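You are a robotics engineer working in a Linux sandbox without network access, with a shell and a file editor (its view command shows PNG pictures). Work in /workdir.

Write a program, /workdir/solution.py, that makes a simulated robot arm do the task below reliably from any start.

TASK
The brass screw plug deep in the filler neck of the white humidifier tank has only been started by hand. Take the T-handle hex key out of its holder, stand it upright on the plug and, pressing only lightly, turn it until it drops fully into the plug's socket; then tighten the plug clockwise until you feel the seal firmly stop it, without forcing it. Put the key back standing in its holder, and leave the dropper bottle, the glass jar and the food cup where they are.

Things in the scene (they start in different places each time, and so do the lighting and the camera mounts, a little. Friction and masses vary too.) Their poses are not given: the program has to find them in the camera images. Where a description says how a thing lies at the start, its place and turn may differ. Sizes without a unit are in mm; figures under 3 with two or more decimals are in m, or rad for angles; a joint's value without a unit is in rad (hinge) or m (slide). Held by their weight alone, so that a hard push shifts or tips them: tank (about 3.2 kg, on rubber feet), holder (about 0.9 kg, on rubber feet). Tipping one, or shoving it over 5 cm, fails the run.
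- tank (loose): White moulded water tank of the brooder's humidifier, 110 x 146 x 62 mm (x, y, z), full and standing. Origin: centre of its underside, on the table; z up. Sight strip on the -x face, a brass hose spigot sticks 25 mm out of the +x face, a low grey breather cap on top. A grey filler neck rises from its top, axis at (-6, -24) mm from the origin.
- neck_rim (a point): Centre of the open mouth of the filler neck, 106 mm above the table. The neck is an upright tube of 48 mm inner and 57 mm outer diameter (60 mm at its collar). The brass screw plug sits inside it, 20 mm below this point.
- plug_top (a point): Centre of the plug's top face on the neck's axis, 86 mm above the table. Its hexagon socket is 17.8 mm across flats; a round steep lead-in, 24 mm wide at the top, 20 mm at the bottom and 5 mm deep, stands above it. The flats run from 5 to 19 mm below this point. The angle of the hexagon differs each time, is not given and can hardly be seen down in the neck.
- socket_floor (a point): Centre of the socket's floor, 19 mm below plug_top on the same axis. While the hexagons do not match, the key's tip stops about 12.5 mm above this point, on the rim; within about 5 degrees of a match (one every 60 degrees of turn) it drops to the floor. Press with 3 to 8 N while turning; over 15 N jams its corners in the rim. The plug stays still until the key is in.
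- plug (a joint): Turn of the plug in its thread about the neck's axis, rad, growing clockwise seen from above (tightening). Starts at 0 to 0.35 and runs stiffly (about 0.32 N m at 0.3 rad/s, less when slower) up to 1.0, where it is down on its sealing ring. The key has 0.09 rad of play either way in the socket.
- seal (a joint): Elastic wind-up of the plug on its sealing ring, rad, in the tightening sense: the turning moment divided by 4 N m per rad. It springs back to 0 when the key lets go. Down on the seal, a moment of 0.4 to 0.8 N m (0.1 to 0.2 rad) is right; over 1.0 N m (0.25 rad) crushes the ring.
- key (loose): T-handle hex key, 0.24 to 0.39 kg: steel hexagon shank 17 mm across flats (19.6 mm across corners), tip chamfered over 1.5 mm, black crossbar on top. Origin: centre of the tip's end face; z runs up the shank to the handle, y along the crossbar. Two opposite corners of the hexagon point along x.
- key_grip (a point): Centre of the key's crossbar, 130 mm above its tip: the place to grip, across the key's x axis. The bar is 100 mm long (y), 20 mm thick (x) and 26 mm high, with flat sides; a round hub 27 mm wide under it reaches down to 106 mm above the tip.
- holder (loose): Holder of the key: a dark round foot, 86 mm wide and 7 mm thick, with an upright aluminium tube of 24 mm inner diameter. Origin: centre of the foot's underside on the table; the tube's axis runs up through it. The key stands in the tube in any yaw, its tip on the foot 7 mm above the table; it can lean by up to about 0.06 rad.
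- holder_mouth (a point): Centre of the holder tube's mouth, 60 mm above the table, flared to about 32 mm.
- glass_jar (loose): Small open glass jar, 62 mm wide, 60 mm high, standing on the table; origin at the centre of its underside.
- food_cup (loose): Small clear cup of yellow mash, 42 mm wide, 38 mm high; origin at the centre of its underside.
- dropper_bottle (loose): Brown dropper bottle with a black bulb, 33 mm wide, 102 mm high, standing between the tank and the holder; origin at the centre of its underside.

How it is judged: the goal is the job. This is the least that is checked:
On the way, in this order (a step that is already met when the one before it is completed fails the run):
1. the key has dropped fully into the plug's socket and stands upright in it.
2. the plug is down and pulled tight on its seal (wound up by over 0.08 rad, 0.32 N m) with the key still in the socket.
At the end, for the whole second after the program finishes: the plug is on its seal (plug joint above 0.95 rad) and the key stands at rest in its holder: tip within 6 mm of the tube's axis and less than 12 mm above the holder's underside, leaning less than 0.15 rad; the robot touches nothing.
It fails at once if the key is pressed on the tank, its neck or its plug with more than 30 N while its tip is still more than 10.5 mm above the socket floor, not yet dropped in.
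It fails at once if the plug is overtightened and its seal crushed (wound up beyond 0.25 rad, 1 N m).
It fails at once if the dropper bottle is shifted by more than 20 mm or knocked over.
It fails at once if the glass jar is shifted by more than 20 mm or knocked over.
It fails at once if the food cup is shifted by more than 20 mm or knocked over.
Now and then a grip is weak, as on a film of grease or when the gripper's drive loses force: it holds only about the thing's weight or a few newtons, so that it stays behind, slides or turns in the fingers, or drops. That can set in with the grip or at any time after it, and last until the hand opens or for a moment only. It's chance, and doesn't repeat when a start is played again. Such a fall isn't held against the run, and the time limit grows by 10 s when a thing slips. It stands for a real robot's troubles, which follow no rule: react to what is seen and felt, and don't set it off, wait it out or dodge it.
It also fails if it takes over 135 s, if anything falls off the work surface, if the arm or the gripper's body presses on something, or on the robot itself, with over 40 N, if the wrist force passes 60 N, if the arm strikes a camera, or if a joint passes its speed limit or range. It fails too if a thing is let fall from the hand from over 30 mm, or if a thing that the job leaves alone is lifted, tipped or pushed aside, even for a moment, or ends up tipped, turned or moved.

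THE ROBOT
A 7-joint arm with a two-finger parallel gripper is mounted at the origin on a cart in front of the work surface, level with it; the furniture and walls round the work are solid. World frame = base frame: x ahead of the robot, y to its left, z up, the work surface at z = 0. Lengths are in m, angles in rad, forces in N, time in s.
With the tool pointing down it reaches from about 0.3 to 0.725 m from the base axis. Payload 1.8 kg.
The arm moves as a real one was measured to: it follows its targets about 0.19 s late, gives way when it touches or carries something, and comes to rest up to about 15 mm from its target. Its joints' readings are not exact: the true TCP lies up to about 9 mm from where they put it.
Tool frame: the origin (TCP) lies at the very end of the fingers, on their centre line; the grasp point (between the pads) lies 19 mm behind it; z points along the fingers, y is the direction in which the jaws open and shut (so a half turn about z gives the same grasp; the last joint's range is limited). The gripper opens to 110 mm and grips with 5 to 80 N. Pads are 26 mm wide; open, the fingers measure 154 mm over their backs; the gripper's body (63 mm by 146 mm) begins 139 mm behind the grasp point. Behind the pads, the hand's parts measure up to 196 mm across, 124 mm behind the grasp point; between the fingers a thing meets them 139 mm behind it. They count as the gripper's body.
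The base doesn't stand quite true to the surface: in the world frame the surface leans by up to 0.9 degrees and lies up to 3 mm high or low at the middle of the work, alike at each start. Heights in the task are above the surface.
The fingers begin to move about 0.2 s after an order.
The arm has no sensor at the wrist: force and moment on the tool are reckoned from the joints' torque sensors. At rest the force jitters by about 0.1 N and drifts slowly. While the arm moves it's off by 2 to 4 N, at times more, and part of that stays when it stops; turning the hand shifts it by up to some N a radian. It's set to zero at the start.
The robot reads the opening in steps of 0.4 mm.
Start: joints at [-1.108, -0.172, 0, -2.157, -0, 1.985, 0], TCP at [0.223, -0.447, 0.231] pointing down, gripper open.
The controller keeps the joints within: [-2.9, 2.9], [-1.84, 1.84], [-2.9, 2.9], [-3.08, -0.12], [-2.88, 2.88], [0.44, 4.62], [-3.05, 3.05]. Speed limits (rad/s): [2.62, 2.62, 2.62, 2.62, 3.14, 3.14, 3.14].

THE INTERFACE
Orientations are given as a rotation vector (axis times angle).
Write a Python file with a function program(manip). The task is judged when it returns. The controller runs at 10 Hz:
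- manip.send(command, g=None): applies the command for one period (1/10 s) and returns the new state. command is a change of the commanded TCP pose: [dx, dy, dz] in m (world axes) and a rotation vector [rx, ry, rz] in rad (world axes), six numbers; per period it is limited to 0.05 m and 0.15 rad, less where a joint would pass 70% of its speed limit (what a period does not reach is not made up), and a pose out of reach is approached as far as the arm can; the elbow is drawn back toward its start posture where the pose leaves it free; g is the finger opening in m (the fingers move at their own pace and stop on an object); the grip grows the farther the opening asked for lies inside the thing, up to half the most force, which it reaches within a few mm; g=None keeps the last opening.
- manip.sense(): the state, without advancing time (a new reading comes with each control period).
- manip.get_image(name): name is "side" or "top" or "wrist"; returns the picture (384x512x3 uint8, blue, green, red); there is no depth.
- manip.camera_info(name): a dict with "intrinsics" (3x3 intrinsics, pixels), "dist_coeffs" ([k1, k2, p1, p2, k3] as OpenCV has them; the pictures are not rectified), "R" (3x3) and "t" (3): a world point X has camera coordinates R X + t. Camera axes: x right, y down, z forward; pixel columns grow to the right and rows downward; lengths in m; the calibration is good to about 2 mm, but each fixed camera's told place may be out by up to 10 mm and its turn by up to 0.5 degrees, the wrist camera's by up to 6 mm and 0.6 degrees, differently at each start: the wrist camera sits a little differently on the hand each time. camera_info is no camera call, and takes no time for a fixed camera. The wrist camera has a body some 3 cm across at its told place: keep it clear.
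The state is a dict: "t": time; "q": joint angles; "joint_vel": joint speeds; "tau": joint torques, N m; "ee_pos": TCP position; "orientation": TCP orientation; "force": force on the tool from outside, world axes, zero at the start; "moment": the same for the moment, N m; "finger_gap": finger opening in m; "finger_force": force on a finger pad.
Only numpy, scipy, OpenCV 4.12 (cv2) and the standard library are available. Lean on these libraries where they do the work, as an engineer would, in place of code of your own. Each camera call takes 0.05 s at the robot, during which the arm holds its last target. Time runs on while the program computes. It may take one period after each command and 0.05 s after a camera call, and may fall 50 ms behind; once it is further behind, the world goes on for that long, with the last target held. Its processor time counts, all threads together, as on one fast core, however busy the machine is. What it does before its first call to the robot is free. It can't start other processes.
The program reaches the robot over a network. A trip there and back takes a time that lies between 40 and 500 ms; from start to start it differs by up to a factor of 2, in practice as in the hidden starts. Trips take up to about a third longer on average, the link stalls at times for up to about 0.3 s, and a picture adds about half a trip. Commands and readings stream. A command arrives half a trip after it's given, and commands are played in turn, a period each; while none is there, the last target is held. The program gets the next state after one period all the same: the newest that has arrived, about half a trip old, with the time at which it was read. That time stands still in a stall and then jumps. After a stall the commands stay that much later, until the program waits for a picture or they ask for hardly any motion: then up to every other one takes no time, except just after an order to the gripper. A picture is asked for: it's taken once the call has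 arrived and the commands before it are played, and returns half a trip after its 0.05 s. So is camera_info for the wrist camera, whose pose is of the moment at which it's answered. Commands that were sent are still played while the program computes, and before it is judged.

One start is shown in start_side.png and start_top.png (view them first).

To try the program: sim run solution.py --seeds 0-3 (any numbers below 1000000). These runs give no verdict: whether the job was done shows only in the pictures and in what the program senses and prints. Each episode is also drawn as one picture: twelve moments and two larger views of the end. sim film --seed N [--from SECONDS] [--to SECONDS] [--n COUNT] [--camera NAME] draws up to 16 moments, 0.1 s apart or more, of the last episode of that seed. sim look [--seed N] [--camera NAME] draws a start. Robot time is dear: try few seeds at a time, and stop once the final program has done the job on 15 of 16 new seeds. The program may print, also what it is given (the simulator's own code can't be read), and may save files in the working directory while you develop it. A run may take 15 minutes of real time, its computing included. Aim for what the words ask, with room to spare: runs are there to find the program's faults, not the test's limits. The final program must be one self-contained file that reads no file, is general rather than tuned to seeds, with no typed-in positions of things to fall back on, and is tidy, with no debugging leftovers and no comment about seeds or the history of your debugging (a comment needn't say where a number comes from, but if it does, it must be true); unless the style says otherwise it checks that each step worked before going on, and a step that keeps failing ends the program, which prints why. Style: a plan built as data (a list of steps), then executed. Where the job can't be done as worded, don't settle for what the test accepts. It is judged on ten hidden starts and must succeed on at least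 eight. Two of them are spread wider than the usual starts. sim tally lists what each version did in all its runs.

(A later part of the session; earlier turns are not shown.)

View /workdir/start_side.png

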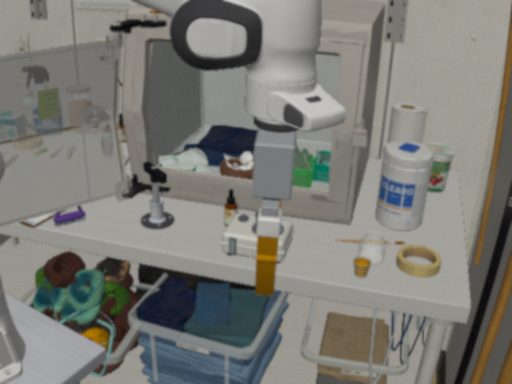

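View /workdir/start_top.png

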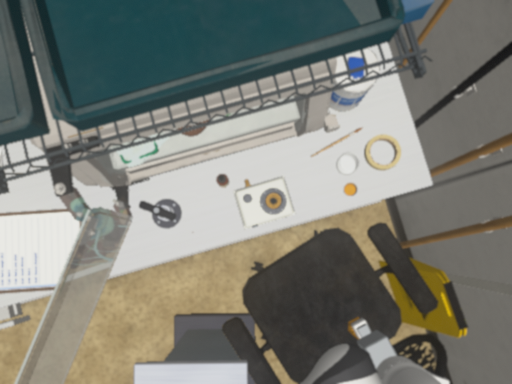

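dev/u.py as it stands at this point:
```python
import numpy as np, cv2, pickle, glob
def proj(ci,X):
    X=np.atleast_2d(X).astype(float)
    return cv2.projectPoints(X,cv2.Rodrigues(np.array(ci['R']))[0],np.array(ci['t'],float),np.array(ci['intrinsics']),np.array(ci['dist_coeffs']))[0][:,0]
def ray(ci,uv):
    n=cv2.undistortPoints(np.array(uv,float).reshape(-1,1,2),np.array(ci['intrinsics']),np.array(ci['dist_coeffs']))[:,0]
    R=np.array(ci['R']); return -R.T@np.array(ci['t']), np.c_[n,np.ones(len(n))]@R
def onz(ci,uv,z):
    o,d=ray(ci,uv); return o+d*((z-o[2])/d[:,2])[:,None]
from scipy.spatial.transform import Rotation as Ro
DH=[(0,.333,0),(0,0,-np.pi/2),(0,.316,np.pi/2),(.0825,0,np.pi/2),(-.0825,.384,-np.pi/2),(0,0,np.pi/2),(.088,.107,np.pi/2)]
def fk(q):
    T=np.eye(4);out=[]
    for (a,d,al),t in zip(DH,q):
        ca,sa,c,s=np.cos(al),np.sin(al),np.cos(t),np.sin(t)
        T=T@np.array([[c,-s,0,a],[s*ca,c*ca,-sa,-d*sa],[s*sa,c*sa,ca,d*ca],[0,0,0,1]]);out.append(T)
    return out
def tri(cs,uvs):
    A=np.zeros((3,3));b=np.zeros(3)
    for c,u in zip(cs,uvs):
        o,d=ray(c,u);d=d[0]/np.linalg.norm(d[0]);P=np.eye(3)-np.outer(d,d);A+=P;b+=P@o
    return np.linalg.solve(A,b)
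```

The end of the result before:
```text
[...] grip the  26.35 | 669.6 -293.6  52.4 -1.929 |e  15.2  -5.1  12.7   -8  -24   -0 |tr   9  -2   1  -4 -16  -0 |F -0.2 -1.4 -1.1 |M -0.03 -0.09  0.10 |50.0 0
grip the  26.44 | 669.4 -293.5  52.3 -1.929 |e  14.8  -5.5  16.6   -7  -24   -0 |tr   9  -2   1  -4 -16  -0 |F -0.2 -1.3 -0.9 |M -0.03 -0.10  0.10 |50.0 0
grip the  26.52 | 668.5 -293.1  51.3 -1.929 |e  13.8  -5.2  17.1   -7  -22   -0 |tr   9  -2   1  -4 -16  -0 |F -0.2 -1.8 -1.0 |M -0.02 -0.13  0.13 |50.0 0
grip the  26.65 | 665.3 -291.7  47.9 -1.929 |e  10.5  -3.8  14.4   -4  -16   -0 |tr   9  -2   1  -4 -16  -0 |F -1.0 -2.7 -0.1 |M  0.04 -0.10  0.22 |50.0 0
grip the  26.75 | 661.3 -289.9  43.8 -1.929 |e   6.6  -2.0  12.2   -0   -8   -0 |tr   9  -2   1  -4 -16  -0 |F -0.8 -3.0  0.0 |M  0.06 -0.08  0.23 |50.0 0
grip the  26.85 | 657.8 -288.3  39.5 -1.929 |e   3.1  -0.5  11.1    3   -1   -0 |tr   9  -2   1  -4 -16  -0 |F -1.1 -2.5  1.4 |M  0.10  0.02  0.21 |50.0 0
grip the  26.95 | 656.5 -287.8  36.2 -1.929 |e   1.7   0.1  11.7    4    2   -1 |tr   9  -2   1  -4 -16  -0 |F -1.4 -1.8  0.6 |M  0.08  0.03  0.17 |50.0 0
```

```bash
cd /workdir; which gcc cc g++ clang; python3 -c "import numba" ; cat > dev/id1.py <<'E'
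import sys; sys.path.insert(0,'/workdir/dev')
from u import *
np.set_printoptions(precision=3,suppress=True,linewidth=220)
def kin(q):
    F=fk(q);p=F[-1][:3,3]+F[-1][:3,2]*.2413
    return p,F[-1][:3,:3],np.array([np.r_[np.cross(f[:3,2],p-f[:3,3]),f[:3,2]] for f in F]).T
def load(f):
    log=pickle.load(open(f,'rb'))[0]
    if 'cp' not in log[0]:
        p=log[0]['ee_pos'].copy(); R=Ro.from_rotvec(log[0]['orientation'])
        for l in log:
            p=p+l['c'][:3]; R=Ro.from_rotvec(l['c'][3:])*R; l['cp']=p; l['cR']=R.as_rotvec()
    for l in log:
        q=l['q'].copy()
        for _ in range(3):
            p,R,J=kin(q); e=np.r_[l['cp']-p,(Ro.from_rotvec(l['cR'])*Ro.from_matrix(R).inv()).as_rotvec()]; q+=np.linalg.pinv(J)@e
        l['qc']=q
    return log
if __name__=='__main__':
    log=load('/workdir/dev/p2.pkl')
    for l in log[120:470:4]: print(l['tag'],'%.1f'%l['t'],l['q'],((l['qc']-l['q'])*1e3).round(0),(l['joint_vel']*1e3).round(0),l['tau'].round(2))
E
python3 dev/id1.py
```

```text
go 14.3 [-0.19  -0.736 -0.237 -2.43   0.593  1.906 -1.243] [ -78.   91.  129.   74. -115.   34.  235.] [ -97.  112.  200.   78. -204.   79.  425.] [-1.56 -6.98  3.1  26.98  1.34  3.29  0.39]
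go 14.7 [-0.228 -0.678 -0.155 -2.39   0.502  1.932 -1.06 ] [ -79.  125.  131.  101. -131.   12.  253.] [ -92.  176.  208.  123. -252.   48.  486.] [-1.21 -9.61  1.99 27.65  1.11  3.65  0.3 ]
go 15.1 [-0.261 -0.594 -0.074 -2.331  0.395  1.941 -0.86 ] [ -71.  149.  119.  124. -138.  -15.  251.] [ -73.  239.  191.  172. -278.   -1.  511.] [ -1.2  -11.72   0.58  27.44   0.85   3.84   0.23]
go 15.5 [-0.285 -0.487 -0.004 -2.254  0.281  1.941 -0.656] [ -54.  153.   91.  137. -128.  -52.  222.] [ -43.  279.  149.  198. -274.   -1.  483.] [ -1.71 -15.25  -0.92  26.97   0.62   3.08   0.22]
go 15.9 [-0.296 -0.377  0.044 -2.175  0.18   1.933 -0.481] [ -34.  137.   61.  137. -107.  -86.  178.] [ -15.  274.   93.  216. -235.  -85.  404.] [ -1.98 -19.26  -1.44  27.05   0.41   2.3    0.26]
go 16.3 [-0.298 -0.278  0.071 -2.092  0.099  1.891 -0.343] [-15.  97.  32. 106. -71. -75. 115.] [  -1.  221.   44.  189. -165. -106.  280.] [ -1.49 -23.5   -1.12  27.14   0.24   2.22   0.33]
go 16.7 [-0.298 -0.207  0.083 -2.03   0.05   1.855 -0.259] [ -3.  41.  13.  56. -33. -46.  53.] [  0. 129.  16. 115. -80. -66. 136.] [ -0.56 -26.22  -0.7   27.21   0.13   2.1    0.29]
go 17.1 [-0.298 -0.179  0.084 -2.004  0.033  1.84  -0.231] [ -4.  32.  18.  29. -18. -13. 124.] [ 1. 18. -1. 19. -8. -7. 37.] [  0.37 -27.06  -0.49  27.3    0.07   2.07   0.28]
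go 17.5 [-0.294 -0.173  0.084 -2.002  0.031  1.84  -0.175] [-12.  65.  31.  28. -18.  26. 280.] [ 18.  45.   1.   5.  -4.   0. 290.] [  0.39 -26.95  -0.82  27.3    0.04   2.63   0.4 ]
go 17.9 [-0.286 -0.141  0.084 -1.996  0.028  1.846 -0.001] [-12.  88.  35.  29. -21.  69. 386.] [ 24. 108.   1.  12. -11.  78. 558.] [  0.39 -27.6   -0.34  26.8    0.08   3.46   0.32]
go 18.3 [-0.275 -0.089  0.084 -1.992  0.023  1.89   0.256] [ -3.  97.  29.  38. -24.  71. 416.] [ 28. 144.   1.  17. -18. 124. 711.] [  0.02 -29.08  -0.23  26.54   0.16   3.41   0.3 ]
go 18.7 [-0.262 -0.032  0.084 -1.982  0.017  1.937  0.533] [  6.  91.  16.  43. -23.  60. 373.] [ 33. 151.   1.  34. -18. 113. 716.] [  0.66 -31.4    0.45  26.51   0.21   3.36   0.36]
go 19.0 [-0.254  0.007  0.084 -1.972  0.013  1.965  0.714] [ 10.  81.   8.  44. -21.  51. 322.] [ 32. 141.  -1.  40. -13.  94. 636.] [  0.17 -32.96  -0.36  26.82   0.07   3.46   0.27]
rest0 19.5 [-0.239  0.066  0.083 -1.951  0.007  2.001  0.972] [  5.  26.  -0.  24. -15.  18.  80.] [ 35.  71. -23.  30.  -3.  39. 298.] [  0.43 -35.48  -0.68  26.74   0.16   3.39   0.35]
rest0 19.9 [-0.227  0.08   0.072 -1.944  0.007  2.006  1.031] [  3.  11.   0.  17. -14.  12.  20.] [ 21.   1. -23.   5.   1.   1.  24.] [  0.72 -35.7   -0.37  26.75   0.21   3.45   0.33]
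rest0 20.3 [-0.219  0.08   0.064 -1.943  0.007  2.006  1.033] [  3.  11.   0.  16. -13.  12.  18.] [ 19.  -0. -18.   1.   1.   1.  -0.] [  0.74 -35.85  -0.38  26.94   0.24   3.45   0.35]
dith5 21.5 [-0.209  0.08   0.054 -1.943  0.007  2.006  1.033] [ 7. 18.  4. 24.  2. 27. 38.] [ 2.  3. -3.  2. -1. -1. -2.] [  0.73 -35.93  -0.41  26.93   0.26   3.45   0.31]
dith5 21.9 [-0.204  0.083  0.051 -1.94   0.002  2.015  1.045] [ 5. 15.  4. 21.  7. 18. 25.] [ 9.  6. -3. 13. -1. -6.  1.] [  1.09 -35.9   -0.11  26.31   0.66   3.11   0.25]
dith5 22.3 [-0.2    0.084  0.046 -1.939 -0.002  2.016  1.048] [ 5. 14.  5. 21. 11. 17. 23.] [18.  1.  2.  8. -1. -2. -3.] [  1.15 -35.92  -0.08  26.32   0.95   3.14   0.32]
dith5 22.7 [-0.195  0.084  0.042 -1.939 -0.004  2.017  1.049] [ 1.  7.  0. 12. -1.  1.  0.] [17. -1.  0.  2.  0. -2.  0.] [  1.32 -36.01   0.16  26.26   0.96   3.05   0.23]
rest1 23.1 [-0.192  0.085  0.037 -1.939 -0.005  2.018  1.048] [ 1.  6.  1. 12.  1.  1.  1.] [ 1.  1. -7.  1. -2. -1. -0.] [  1.59 -35.67   0.35  25.86   0.86   2.9    0.07]
rest1 23.5 [-0.188  0.085  0.035 -1.939 -0.005  2.018  1.048] [ 0.  6.  0. 12.  1.  1.  1.] [ 7. -0. -6.  1. -1.  0. -1.] [  1.24 -35.54  -0.01  25.89   0.88   2.86   0.11]
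mv 23.9 [-0.186  0.085  0.032 -1.939 -0.005  2.017  1.048] [-32. -59. -27. -12.   5. -41. -60.] [ 5.  1. -5. -0.  0.  0.  0.] [  1.02 -35.74  -0.19  25.9    0.85   2.9    0.08]
mv 24.3 [-0.189  0.068 -0.004 -1.939 -0.005  2.007  1.019] [-11. -41.  -9. -12.   5. -30. -32.] [ -63. -149. -131.   -1.    1. -132. -181.] [ -1.23 -38.92  -0.73  26.25   0.75   1.98  -0.24]
mv 24.7 [-0.207  0.028 -0.02  -1.941 -0.005  1.977  0.984] [38. 63. 36. 14.  3. 42. 63.] [ 16.   8.  52. -41.  -0.  -2.   1.] [  2.85 -32.86   2.93  24.39   1.25   2.56   0.21]
rest2 25.1 [-0.173  0.073  0.013 -1.944 -0.005  2.001  1.029] [ 4. 18.  3. 17.  3. 17. 18.] [ 77. 125.  40.  -1.  -0.  90. 102.] [ -0.82 -36.81  -0.41  27.07   0.9    3.41   0.36]
rest2 25.5 [-0.168  0.086  0.015 -1.94  -0.005  2.009  1.037] [ 0.  6. -0. 13.  3. 10. 11.] [ 2.  1.  2. 15.  1.  0.  1.] [ -0.1  -36.59   0.06  26.69   0.9    3.36   0.36]
dith2.5 25.9 [-0.168  0.086  0.015 -1.939 -0.005  2.009  1.037] [ -5.  -1.  -5.   3. -13.  -7. -12.] [-1. -0. -1. -0. -0.  3. 29.] [  0.41 -36.7    0.42  27.06   1.19   3.6    0.42]
dith2.5 26.3 [-0.164  0.086  0.01  -1.938 -0.007  2.019  1.045] [ -3.   0.  -3.   4.  -6. -13. -15.] [ -2.   6. -31.  -8.  -1.  -2.   0.] [  0.51 -36.82   0.9   26.37   0.65   2.59  -0.1 ]
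dith2.5 26.7 [-0.162  0.087  0.008 -1.937 -0.006  2.021  1.047] [ -2.   1.  -2.   5.  -3. -10. -12.] [-2.  1. -9.  1.  1.  2.  0.] [  0.95 -36.59   1.19  26.12   0.72   2.52   0.06]
rest3 27.1 [-0.161  0.087  0.008 -1.937 -0.006  2.021  1.049] [-0.  4.  0.  9.  5. -2. -2.] [ 1.  1. -0.  0. -1.  0.  1.] [  1.01 -36.32   1.13  26.12   0.91   2.67   0.1 ]
rest3 27.5 [-0.161  0.087  0.008 -1.937 -0.006  2.021  1.049] [-0.  4.  0.  9.  5. -2. -2.] [ 0. -0.  1.  1. -2.  1. -0.] [  1.19 -36.35   1.18  26.3    0.99   2.78   0.17]
slow 27.9 [-0.161  0.087  0.008 -1.937 -0.006  2.021  1.049] [-0.  4.  0.  9.  5. -2. -2.] [-1. -2.  2.  1. -1. -0. -1.] [  1.21 -36.34   1.14  26.22   1.     2.75   0.17]
slow 28.3 [-0.161  0.087  0.008 -1.937 -0.006  2.021  1.049] [ 4.  2.  4.  7.  5. -1.  6.] [-1. -0. -1.  0. -1. -2.  0.] [  1.36 -36.4    1.23  26.22   1.02   2.77   0.17]
slow 28.7 [-0.16   0.087  0.008 -1.937 -0.006  2.021  1.049] [10. -1.  9.  3.  4. -1. 18.] [13. -1.  0. -0.  1. -0. -1.] [  2.08 -36.46   1.98  25.99   1.14   2.72   0.31]
slow 29.1 [-0.15   0.087  0.008 -1.937 -0.006  2.021  1.051] [ 8. -2.  7.  1.  4. -0. 22.] [29.  1.  1.  1.  1. -1. 19.] [  1.74 -36.49   2.06  25.65   1.15   2.63   0.53]
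slow 29.5 [-0.142  0.087  0.008 -1.937 -0.006  2.021  1.058] [ 1. -1.  1.  2.  5. -1. 11.] [ 9. -1. -1.  0. -1. -0.  9.] [  1.6  -36.2    1.9   25.5    1.19   2.71   0.46]
slow 29.9 [-0.142  0.087  0.008 -1.937 -0.006  2.021  1.059] [-4.  1. -3.  5.  5. -1.  1.] [ 0. -1. -1.  0.  1.  1.  0.] [  1.2  -36.14   1.29  25.58   1.11   2.74   0.46]
slow 30.3 [-0.142  0.087  0.008 -1.937 -0.006  2.021  1.059] [-11.   4.  -9.   9.   6.  -2. -13.] [  1.   0. -13.   1.  -0.   2.  -0.] [  0.04 -35.88   0.14  25.67   1.03   2.72   0.3 ]
slow 30.6 [-0.142  0.087  0.001 -1.937 -0.006  2.021  1.059] [-14.   8. -11.  14.   7.  -3. -26.] [ -7.  -1. -20.  -1.   0.   3.  -1.] [ -0.47 -36.03  -0.03  25.94   0.94   2.74   0.03]
slow 31.1 [-0.149  0.087 -0.006 -1.937 -0.006  2.021  1.057] [-13.  11.  -9.  18.   7.  -4. -34.] [-7.  1. -3.  2. -2.  0. -6.] [ -0.47 -36.04  -0.14  26.     0.89   2.72  -0.21]
slow 31.5 [-0.155  0.087 -0.009 -1.937 -0.006  2.021  1.049] [-10.  12.  -7.  19.   7.  -4. -29.] [-20.   1. -10.   1.   1.   1. -29.] [ -1.19 -36.37  -0.86  26.46   0.8    2.8   -0.31]
slow 31.9 [-0.161  0.088 -0.011 -1.937 -0.006  2.021  1.041] [ -3.  16.  -1.  25.   7.  -6. -17.] [-11.   1.  -2.  -1.   0.   0. -11.] [ -1.28 -36.13  -0.94  26.49   0.84   2.8   -0.31]
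slow 32.3 [-0.162  0.088 -0.011 -1.936 -0.006  2.021  1.039] [ 3. 27.  4. 41.  7. -9. -6.] [-0.  5.  2.  6.  2. -1.  2.] [ -0.92 -36.25  -0.42  26.84   0.84   2.87  -0.34]
slow 32.7 [-0.162  0.095 -0.011 -1.927 -0.006  2.021  1.039] [  8.  33.   8.  49.   6. -13.   5.] [-1. 29.  7. 34. -0.  1. -1.] [  0.64 -36.21   1.13  26.85   0.96   2.81  -0.19]
slow 33.1 [-0.161  0.108 -0.004 -1.913 -0.006  2.021  1.039] [  8.  28.   7.  43.   5. -16.  11.] [11. 35. 12. 40. -1.  1.  1.] [  1.01 -36.48   1.27  26.68   1.03   2.65   0.14]
slow 33.5 [-0.156  0.12  -0.001 -1.898 -0.006  2.021  1.039] [  3.  13.   3.  25.   5. -15.  11.] [ 7. 19.  2. 24.  1. -0.  1.] [  0.9  -37.18   1.2   26.98   1.06   2.59   0.26]
slow 33.9 [-0.155  0.123 -0.    -1.895 -0.006  2.021  1.039] [  2.  -4.   2.   3.   6. -10.   9.] [ 1. -1. -1.  1. -1.  0. -0.] [  1.07 -37.17   1.35  26.55   1.12   2.52   0.33]
slow 34.3 [-0.155  0.123 -0.    -1.895 -0.006  2.021  1.039] [  1. -25.   1. -25.   6.  -4.   8.] [ 1.  2. -1.  0.  0.  1.  0.] [  0.87 -37.87   1.09  25.66   1.14   2.43   0.32]
slow 34.7 [-0.155  0.123 -0.001 -1.898 -0.006  2.021  1.039] [ -0. -48.   0. -51.   6.   3.   5.] [  0.  -0.  -2. -24.   0.   0.  -1.] [  0.39 -39.59   0.63  25.22   1.07   2.49   0.22]
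slow 35.1 [-0.155  0.109 -0.    -1.918 -0.006  2.021  1.039] [ -1. -53.  -1. -54.   6.   8.   4.] [ -0. -59.  -2. -67.  -0.   2.   1.] [  0.15 -39.36   0.39  25.4    1.02   2.58   0.31]
slow 35.5 [-0.155  0.087 -0.    -1.943 -0.006  2.021  1.039] [ -2. -39.  -1. -40.   6.  10.   3.] [ -1. -43.  -0. -49.  -1.   0.   1.] [ -0.1  -38.52   0.04  25.26   0.97   2.71   0.29]
slow 35.9 [-0.155  0.075 -0.    -1.958 -0.006  2.021  1.039] [ -1. -25.  -1. -20.   6.   6.   3.] [ -1. -19.  -2. -21.   0.  -2.  -0.] [ -0.51 -38.17  -0.38  25.03   0.98   2.78   0.3 ]
slow 36.3 [-0.155  0.073 -0.    -1.96  -0.006  2.021  1.039] [ -1. -13.  -1.   6.   6.  -7.   4.] [ 0. -1. -1.  0.  0. -2. -0.] [ -0.56 -38.17  -0.37  25.54   0.96   2.83   0.25]
slow 36.7 [-0.155  0.071 -0.    -1.959 -0.006  2.021  1.039] [ -0.   1.   0.  35.   6. -25.   6.] [-1. -3. -0. 15.  0.  1.  0.] [ -0.21 -38.03  -0.09  26.78   1.04   2.66   0.25]
slow 37.1 [-0.155  0.071 -0.    -1.945 -0.006  2.021  1.039] [  1.  10.   1.  42.   6. -37.   7.] [ 0.  2. -1. 40. -0.  1.  2.] [ -0.29 -36.84  -0.13  26.78   1.     2.11   0.22]
slow 37.5 [-0.155  0.071 -0.    -1.931 -0.006  2.013  1.039] [  1.  11.   1.  29.   6. -30.   7.] [ -1.  -1.  -2.  27.   0. -22.   1.] [ -0.32 -35.84  -0.15  26.65   0.99   2.07   0.21]
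slow 37.9 [-0.155  0.071 -0.    -1.927 -0.006  2.01   1.039] [  1.  13.   1.  18.   6. -17.   7.] [ 0. -0.  3. -0. -1. -2.  1.] [ -0.18 -35.53   0.05  26.41   1.07   1.99   0.22]
slow 38.3 [-0.155  0.072 -0.    -1.927 -0.006  2.01   1.039] [ 1. 16.  1.  7.  6. -1.  7.] [-1. 13.  0. -0.  1.  3.  1.] [ -0.04 -35.32   0.06  25.89   1.03   2.21   0.25]
slow 38.7 [-0.155  0.08  -0.    -1.927 -0.006  2.01   1.039] [ 1. 14.  1. -6.  6. 18.  7.] [-1. 24.  0. -1.  2.  1. -1.] [ -0.1  -35.34  -0.02  25.23   1.06   2.6    0.23]
slow 39.1 [-0.155  0.09  -0.    -1.927 -0.006  2.01   1.039] [  1.   9.   1. -17.   6.  34.   7.] [-1. 26.  0. -0. -0. -0.  1.] [ -0.32 -35.87  -0.22  24.93   1.03   3.07   0.17]
slow 39.5 [-0.155  0.098 -0.    -1.932 -0.006  2.013  1.039] [  1.   4.   1. -18.   6.  40.   7.] [  1.  14.  -0. -25.   0.  31.   3.] [  0.43 -36.46   0.56  25.13   1.04   3.47   0.29]
slow 39.9 [-0.155  0.103 -0.    -1.941 -0.006  2.025  1.039] [  1.   0.   1. -11.   6.  29.   7.] [  0.   6.   0. -15.  -1.  22.  -3.] [  0.29 -36.56   0.43  25.21   1.05   3.5    0.25]
key 40.3 [-0.155  0.104 -0.    -1.944 -0.006  2.03   1.039] [-1.  1. -1. -4.  6. 24. 10.] [-1. -1. -0. -2. -1.  1. -1.] [  0.55 -36.56   0.67  25.11   1.09   3.44   0.27]
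key 40.7 [-0.155  0.104 -0.    -1.944 -0.006  2.03   1.04 ] [-26.  59. -30.  75.  11.   2.  80.] [ 1.  4. -1. -0. -1.  3. 26.] [ -0.33 -36.41  -0.2   25.44   1.05   3.48   0.43]
key 41.1 [-0.166  0.124 -0.023 -1.921 -0.006  2.033  1.094] [-56. 166. -63. 232.  32. -55. 160.] [-89. 151. -99. 201.   0.   1. 227.] [ -1.79 -36.42  -1.27  26.89   1.23   3.12   0.46]
key 41.5 [-0.214  0.227 -0.068 -1.786 -0.001  2.025  1.215] [ -58.  219.  -62.  330.   61. -127.  182.] [-138.  339. -118.  463.   48. -109.  361.] [ -1.12 -41.07  -1.02  27.13   1.76   2.05   0.49]
key 41.9 [-0.269  0.369 -0.106 -1.58   0.023  1.958  1.354] [ -42.  177.  -35.  282.   53. -120.  126.] [-142.  378.  -69.  568.   65. -204.  346.] [ -0.9  -45.3   -1.44  27.23   1.74   2.18   0.34]
key 42.3 [-0.318  0.498 -0.117 -1.382  0.04   1.885  1.461] [-12.  51.  -1.  92.  24. -49.  29.] [ -77.  216.    1.  333.   15. -121.  154.] [  0.42 -48.99  -0.5   26.63   1.82   2.07   0.38]
key 42.7 [-0.326  0.533 -0.116 -1.327  0.04   1.864  1.485] [ -8.  16.   4.  37.  20. -28.   7.] [ -1.   4.   9.  20.   1. -14.  15.] [ -0.65 -49.64   0.06  26.68   1.49   2.02   0.42]
key 43.1 [-0.335  0.533 -0.104 -1.325  0.04   1.862  1.489] [-14.  32.   6.  71.  34. -52.  13.] [-31.   1.  37.  -2.  -1.  -1.   4.] [ -0.02 -49.77   0.65  26.93   1.1    2.12   0.51]
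key 43.5 [-0.351  0.541 -0.086 -1.302  0.04   1.842  1.5  ] [-10.  24.   5.  47.  24. -31.   7.] [-43.  33.  46.  85.  -2. -49.  21.] [ -0.46 -49.68   0.59  26.53   1.64   2.04   0.39]
key 44.8 [-0.37   0.548 -0.062 -1.29   0.04   1.837  1.505] [ -5.  16.   2.  35.  13. -26.   7.] [ 1.  1.  0. -1.  0.  0.  0.] [ -0.37 -50.31   1.07  26.93   1.16   2.07   0.43]
key 45.2 [-0.371  0.548 -0.061 -1.29   0.04   1.837  1.506] [ -5.  16.   2.  35.  12. -26.   7.] [-11.  -2.  15.  -1.  -0.  -1.   3.] [ -0.42 -50.33   1.06  27.     1.11   2.01   0.46]
key 45.5 [-0.375  0.548 -0.056 -1.29   0.04   1.837  1.506] [ -4.  16.   1.  35.  10. -26.   7.] [-14.  -0.  19.   0.   1.  -1.   2.] [ -0.33 -50.45   1.19  27.02   0.91   2.1    0.42]
touch 46.8 [-0.382  0.548 -0.046 -1.29   0.04   1.837  1.508] [ -2.  17.  -0.  28.   6. -18.   8.] [-3. -1.  1.  0.  2.  0.  1.] [ -0.29 -50.63   1.38  27.04   0.72   2.02   0.46]
touch 47.2 [-0.386  0.55  -0.042 -1.289  0.04   1.837  1.509] [-2. 15. -1. 19.  4. -8.  8.] [-11.  13.  13.  -2.  -0.  -0.   2.] [ -0.04 -50.6    1.61  26.8    0.59   2.25   0.51]
touch 47.6 [-0.389  0.555 -0.038 -1.29   0.04   1.837  1.509] [-1. 11. -1. 11.  2.  1.  8.] [-7. 12.  9.  2. -0.  1.  0.] [ -0.02 -50.39   1.68  26.22   0.45   2.49   0.48]
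touch 48.0 [-0.392  0.56  -0.034 -1.289  0.04   1.837  1.51 ] [ 0.  8. -2.  2.  0. 11.  8.] [-7. 12.  8. -0.  1. -1. -2.] [ -0.59 -50.53   1.35  25.84   0.31   2.71   0.41]
touch 48.4 [-0.394  0.564 -0.031 -1.29   0.039  1.837  1.51 ] [ 0.  4. -2. -6.  0. 20.  8.] [-5. 11.  5.  0. -3. -1.  3.] [ -0.62 -50.85   1.45  25.64   0.34   2.97   0.39]
touch 48.8 [-0.396  0.569 -0.029 -1.29   0.038  1.837  1.511] [  1.   1.  -2. -14.   0.  30.   7.] [-3. 12.  4. -1. -5.  0.  3.] [ -0.58 -50.81   1.45  25.31   0.35   3.17   0.41]
touch 49.2 [-0.398  0.572 -0.027 -1.293  0.037  1.839  1.512] [  1.  -0.  -2. -18.   0.  37.   7.] [ -5.   5.   5. -15.  -4.  20.  -1.] [ -0.82 -51.04   1.34  25.51   0.27   3.45   0.38]
touch 49.6 [-0.399  0.573 -0.025 -1.301  0.036  1.848  1.512] [  1.  -0.  -2. -18.   0.  37.   7.] [ -3.   4.   3. -17.  -3.  22.   2.] [ -0.58 -51.22   1.49  25.58   0.32   3.47   0.39]
touch 50.0 [-0.4    0.575 -0.023 -1.308  0.035  1.857  1.512] [  1.   0.  -2. -17.   0.  37.   7.] [ -2.   3.   3. -18.  -4.  22.   0.] [ -0.86 -51.05   1.35  25.5    0.29   3.46   0.39]
touch 50.4 [-0.401  0.577 -0.022 -1.316  0.034  1.866  1.512] [  1.   0.  -2. -17.   0.  37.   7.] [ -3.   6.   3. -16.  -0.  21.  -1.] [ -1.08 -50.72   1.24  25.33   0.29   3.48   0.36]
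touch 50.8 [-0.402  0.578 -0.021 -1.322  0.034  1.874  1.512] [  1.   1.  -2. -17.   0.  38.   7.] [ -3.   3.   2. -17.  -1.  21.   3.] [ -1.02 -51.02   1.27  25.38   0.31   3.47   0.37]
touch 51.2 [-0.402  0.58  -0.02  -1.33   0.034  1.884  1.512] [  1.   1.  -2. -17.   0.  37.   7.] [ -0.   6.   1. -19.   1.  23.   1.] [ -1.39 -50.75   1.01  25.31   0.19   3.55   0.36]
touch 51.6 [-0.403  0.581 -0.02  -1.332  0.033  1.89   1.513] [  1.   3.  -2. -20.   0.  40.   7.] [-1. -1. -0. -2.  2. 13.  0.] [ -1.4  -49.96   1.02  24.48   0.25   3.34   0.32]
which: no gcc in (/usr/local/sbin:/usr/local/bin:/usr/sbin:/usr/bin:/sbin:/bin)
which: no cc in (/usr/local/sbin:/usr/local/bin:/usr/sbin:/usr/bin:/sbin:/bin)
which: no g++ in (/usr/local/sbin:/usr/local/bin:/usr/sbin:/usr/bin:/sbin:/bin)
which: no clang in (/usr/local/sbin:/usr/local/bin:/usr/sbin:/usr/bin:/sbin:/bin)
Traceback (most recent call last):
  File "<string>", line 1, in <module>
    import numba
ModuleNotFoundError: No module named 'numba'
```

```bash
cd /workdir; cat > dev/id2.py <<'E'
from id1 import *
from scipy.optimize import least_squares
logs=[load('/workdir/dev/p2.pkl'),load('/workdir/dev/logs/s2.pkl')]
def gravreg(q):
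    F=fk(q); Y=np.zeros((7,28)); g=np.array([0,0,9.81])
    for k,f in enumerate(F):
        for j in range(k+1):
            z=F[j][:3,2]; Y[j,4*k]=z@np.cross(f[:3,3]-F[j][:3,3],g)
            for a in range(3): Y[j,4*k+1+a]=z@np.cross(f[:3,a],g)
    return Y
# friction: tau = g + f*sign(v) + b v
A=[];b=[];W=[]
for log in logs:
  for l in log:
    if l['tag'] in('touch','hold','up') and l['t']>51.3: continue
    v=l['joint_vel']; Y=gravreg(l['q'])
    for j in range(7):
        if abs(v[j])>.012:
            r=np.zeros(21); r[j]=np.sign(v[j]); r[7+j]=v[j]; r[14+j]=1; A.append(np.r_[r,Y[j]]); b.append(l['tau'][j]); W.append(j)
A=np.array(A);b=np.array(b);W=np.array(W); x=np.linalg.lstsq(A,b,rcond=1e-6)[0]
print('f',x[:7],'visc',x[7:14],'off',x[14:21],[round((A@x-b)[W==j].std(),2) for j in range(7)])
# stiffness
for d in (1,2,3,4,5):
  A=[];b=[];W=[]
  for log in logs[:1]:
    for i,l in enumerate(log):
        if i<8 or l['tag'] not in('slow','touch','hold','up','rest3'): continue
        J=kin(l['q'])[2]; e=log[i-d]['qc']-l['q']; v=l['joint_vel']; t=l['tau']-gravreg(l['q'])@x[21:]
        for j in (1,3,5,6):
            r=np.zeros(23); r[j]=e[j]; r[7]=(J[:3].T@J[:3]@e)[j]; r[8]=(J[3:].T@J[3:]@e)[j]; r[9+j]=-v[j]; r[16+j]=1
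            w=(1,1,1,1,1,3,3)[j]; A.append(r*w); b.append(t[j]*w); W.append(j)
  A=np.array(A);b=np.array(b);W=np.array(W); y=np.linalg.lstsq(A,b,rcond=1e-6)[0]; print(d,y[:9].round(1),y[9:16].round(1),y[16:].round(2),(A@y-b).std())
E
cd dev; python3 id2.py
```

```text
f [0.769 1.231 0.765 0.718 0.755 0.752 0.333] visc [ 0.273 -0.904  1.737  0.395  0.13  -0.15  -0.   ] off [-0.091 -7.603  0.069  8.857  0.174 -0.286  0.028] [np.float64(0.66), np.float64(0.61), np.float64(0.6), np.float64(0.43), np.float64(0.1), np.float64(0.17), np.float64(0.07)]
1 [  0.   71.    0.   42.   -0.   21.8  11.6 244.1   7.1] [-0.  32.2  0.  39.6  0.  13.7 -4. ] [-0.   -6.43 -0.    8.13 -0.   -0.51  0.18] 0.6533127949164079
2 [  0.   78.    0.   42.1  -0.   23.2  15.3 262.9   3.5] [ 0.  31.3 -0.  35.8  0.  13.1 -1.7] [ 0.   -6.44 -0.    8.11 -0.   -0.51  0.19] 0.5658708585587509
3 [  0.   81.9  -0.   38.6  -0.   24.5  19.8 282.3  -0.3] [ 0.  26.3  0.  27.4  0.  12.   0.9] [-0.   -6.45 -0.    8.09  0.   -0.51  0.19] 0.49558900359768915
4 [  0.   82.3   0.   32.6   0.   25.5  24.3 301.6  -4.6] [-0.  17.5  0.  16.5 -0.  10.2  2.2] [-0.   -6.45 -0.    8.09  0.   -0.51  0.2 ] 0.4567196904237348
5 [  0.   80.6   0.   25.8   0.   26.1  28.1 317.1  -9.7] [ 0.   6.7 -0.   4.9  0.   7.2  1. ] [-0.   -6.45 -0.    8.09 -0.   -0.5   0.22] 0.4770624744220036
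```

```bash
cd /workdir/dev; cat > id3.py <<'E'
from id1 import *
from scipy.optimize import least_squares
def prep(f,kap):
    log=load(f); qc=log[0]['q'].copy()
    for l in log:
        for it in range(3):
            p,R,J=kin(qc); e=np.r_[l['cp']-p,(Ro.from_rotvec(l['cR'])*Ro.from_matrix(R).inv()).as_rotvec()]; P=np.linalg.pinv(J); qc=qc+P@e
            if it==0: N=np.eye(7)-P@J; qc=qc-kap*N[:,2]*qc[2]
        l['qc']=qc; l['J']=kin(l['q'])[2]; l['z']=fk(l['q'])[-1][:3,2]
    return log
FR=np.array([.9,1.2,.9,.8,.755,.75,.33])
names='Kq'*1
def unpack(X):
    E=np.exp(X); return E[:,:7],E[:,7],E[:,8],X[:,9]*.1,E[:,10:17],E[:,17],E[:,18],E[:,19],E[:,20:24]
def sim(X,log,i0,i1):
    Kq,Kx,Kr,off,Dq,Dx,Dr,dl,f4=unpack(X); n=len(X); F=np.c_[f4,np.tile(FR[4:],(n,1))]
    q=np.tile(log[i0]['q'],(n,1)); QC=np.array([l['qc'] for l in log]); out=[]; v=np.zeros((n,7))
    for i in range(i0+1,i1):
        l=log[i]; J=l['J']; Jv=J[None,:3]+off[:,None,None]*np.cross(J[3:].T,-l['z']).T[None]
        A=np.einsum('nai,naj->nij',Jv,Jv); B=J[3:].T@J[3:]
        K=Kq[:,:,None]*np.eye(7)+Kx[:,None,None]*A+Kr[:,None,None]*B; D=Dq[:,:,None]*np.eye(7)+Dx[:,None,None]*A+Dr[:,None,None]*B
        ext=J[2]*(l['force'][2] if l['tag'] in('touch','hold','up') and l['t']>51.3 else 0)
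        for s in (.25,.75):
            u=i-1+s-dl*10; k=np.floor(u).astype(int); w=(u-k)[:,None]; qc=QC[k]*(1-w)+QC[k+1]*w
            tau=np.einsum('nij,nj->ni',K,qc-q)+ext; H=D+.05*K
            for it in range(4):
                for j in range(7):
                    r=tau[:,j]-(H[:,j]*v).sum(1)+H[:,j,j]*v[:,j]; v[:,j]=np.sign(r)*np.maximum(abs(r)-F[:,j],0)/H[:,j,j]
            q=q+.05*v
        out.append(q)
    return np.array(out)
def resid(X,segs):
    R=[]
    for log,i0,i1 in segs:
        Q=sim(X,log,i0,i1); E=Q-np.array([l['q'] for l in log[i0+1:i1]])[:,None]; J=np.array([l['J'] for l in log[i0+1:i1]])
        c=np.einsum('taj,tnj->nta',J,E)*np.array([1,1,1,.3,.3,.2])*1e3
        sp=np.array([np.linalg.norm(l['J'][:3]@l['joint_vel'])+.2*abs(l['joint_vel'][6]) for l in log[i0+1:i1]])
        R.append((c/(1+sp/.04)[None,:,None]).reshape(len(X),-1))
    return np.hstack(R)
x0=np.r_[np.log([40,30,50,25,35,25,10,400,15]),1,np.log([4,6,5,5,3,2,1,37,2,.22]),np.log(FR[:4])]
if __name__=='__main__':
  for kap in (.05,.1):
    a,b=prep('p2.pkl',kap),prep('logs/s2.pkl',kap); segs=[(a,165,len(a)-1),(b,45,len(b)-1)]
    fun=lambda x:np.r_[resid(x[None],segs)[0],2*(x-x0)]
    def jac(x):
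        R=resid(np.vstack([x,x+.02*np.eye(len(x))]),segs); return np.vstack([((R[1:]-R[0])/.02).T,2*np.eye(len(x))])
    print('start',fun(x0).std())
    r=least_squares(fun,x0,jac,loss='soft_l1',max_nfev=25); print(kap,r.fun.std(),[u[0].round(2) for u in unpack(r.x[None])]); np.save('fit%g.npy'%kap,r.x)
    print(r.fun[:-len(x0)].reshape(-1,6).std(0))
E
time python3 id3.py
```

```text
start 1.9121925685343053
0.05 1.3946921033063222 [array([60.68, 31.98, 32.25,  2.12, 43.04, 26.77, 18.35]), np.float64(548.42), np.float64(8.97), np.float64(0.27), array([ 8.17,  4.54,  0.89,  4.39, 10.11,  4.78,  0.96]), np.float64(73.23), np.float64(3.04), np.float64(0.3), array([1.34, 0.88, 0.44, 0.39])]
[0.755 1.152 1.848 0.686 0.8   0.405]
start 1.8724943012230215
0.1 1.4338182947345508 [array([35.23, 39.3 , 79.32,  7.84, 48.95, 23.58, 13.24]), np.float64(527.76), np.float64(13.53), np.float64(0.3), array([21.09,  9.16,  3.31,  5.53, 15.63,  5.08,  1.93]), np.float64(86.6), np.float64(3.67), np.float64(0.22), array([1.09, 0.86, 1.68, 0.57])]
[0.8   1.057 2.148 0.672 0.778 0.396]

real	0m28.268s
user	0m34.353s
sys	0m0.185s
```

```bash
cd /workdir/dev; python3 - <<'E'
s=open('id3.py').read()
s=s.replace("tau=np.einsum('nij,nj->ni',K,qc-q)+ext; H=D+.05*K","qf=qf+(qc-qf)*(1-np.exp(-.05/np.exp(X[:,24:25]))); M=MM*np.exp(X[:,25])[:,None,None]/.05; tau=np.einsum('nij,nj->ni',K,qf-q)+ext+np.einsum('nij,nj->ni',M,v); H=D+.05*K+M")
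s=s.replace("out=[]; v=","out=[]; qf=np.tile(QC[i0-3],(n,1)); v=").replace("        ext=J[2]","        MM=l['M'][None]\n        ext=J[2]")
s=s.replace("l['qc']=qc; ","l['qc']=qc; l['M']=mass(l['q']); ").replace("np.log(FR[:4])]","np.log(FR[:4]),np.log(.05),0]")
s=s.replace("def prep","""def mass(q):
    F=fk(q); M=np.eye(7)*.1
    for k,m in ((2,4),(3,4),(4,3.5),(6,2.5)):
        p=F[k][:3,3]; Jv=np.array([np.cross(f[:3,2],p-f[:3,3])*(i<=k) for i,f in enumerate(F)]).T; M+=m*Jv.T@Jv
    return M
def prep""")
s=s[:s.index("if __name__")]+"""if __name__=='__main__':
    kap,off=map(float,sys.argv[1:]); x0[9]=off; x0[19]=np.log(.2)
    a,b=prep('p2.pkl',kap),prep('logs/s2.pkl',kap); segs=[(a,165,len(a)-1),(b,45,len(b)-1)]
    fun=lambda x:np.r_[resid(x[None],segs)[0],4*(x-x0)]
    def jac(x):
        R=resid(np.vstack([x,x+.02*np.eye(len(x))]),segs); return np.vstack([((R[1:]-R[0])/.02).T,4*np.eye(len(x))])
    r=least_squares(fun,x0,jac,loss='soft_l1',max_nfev=40); print(kap,off,fun(x0).std(),r.fun.std(),[u[0].round(2).tolist() for u in unpack(r.x[None])],np.exp(r.x[24:])); np.save('fit%g_%g.npy'%(kap,off),r.x)
    print(r.fun[:-len(x0)].reshape(-1,6).std(0))
"""
open('id3.py','w').write(s)
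E
export OMP_NUM_THREADS=1; for a in ".05 0" ".05 2.4" ".1 1" ".03 1"; do python3 id3.py $a & done; wait
```

```text
0.05 2.4 1.626485884476511 1.3597574028277981 [[119.84, 31.25, 25.67, 1.09, 42.08, 27.22, 19.88], 534.62, 10.97, 0.27, [10.09, 2.48, 1.53, 3.4, 4.02, 2.26, 0.54], 18.91, 2.37, 0.39, [2.18, 0.94, 0.33, 0.31]] [0.046 0.152]
[0.685 0.982 1.62  0.549 0.732 0.421]
0.03 1.0 1.7729250140613098 1.3776395586679742 [[68.79, 14.94, 91.74, 3.64, 93.63, 23.44, 17.44], 520.86, 13.45, 0.26, [4.62, 4.65, 3.56, 2.33, 52.03, 2.43, 0.68], 24.38, 3.14, 0.38, [0.53, 0.67, 0.51, 0.38]] [0.034 0.135]
[0.639 1.237 1.615 0.961 0.881 0.48 ]
0.1 1.0 1.7336645335226666 1.3276865323942504 [[39.35, 67.57, 78.28, 3.25, 56.5, 23.26, 12.24], 509.0, 17.94, 0.32, [14.94, 5.43, 3.49, 5.11, 26.35, 1.43, 0.83], 38.64, 3.69, 0.34, [1.21, 1.25, 1.46, 0.38]] [0.013 0.642]
[0.692 0.685 1.808 0.66  0.692 0.288]
0.05 0.0 1.9115170522978937 1.37498969266887 [[178.67, 32.79, 30.93, 1.64, 41.45, 27.62, 18.64], 529.77, 12.34, 0.27, [46.36, 2.55, 1.61, 3.48, 3.2, 1.96, 0.3], 11.43, 2.33, 0.38, [2.92, 0.93, 0.46, 0.29]] [0.068 0.236]
[0.711 0.949 1.636 0.548 0.744 0.429]
```

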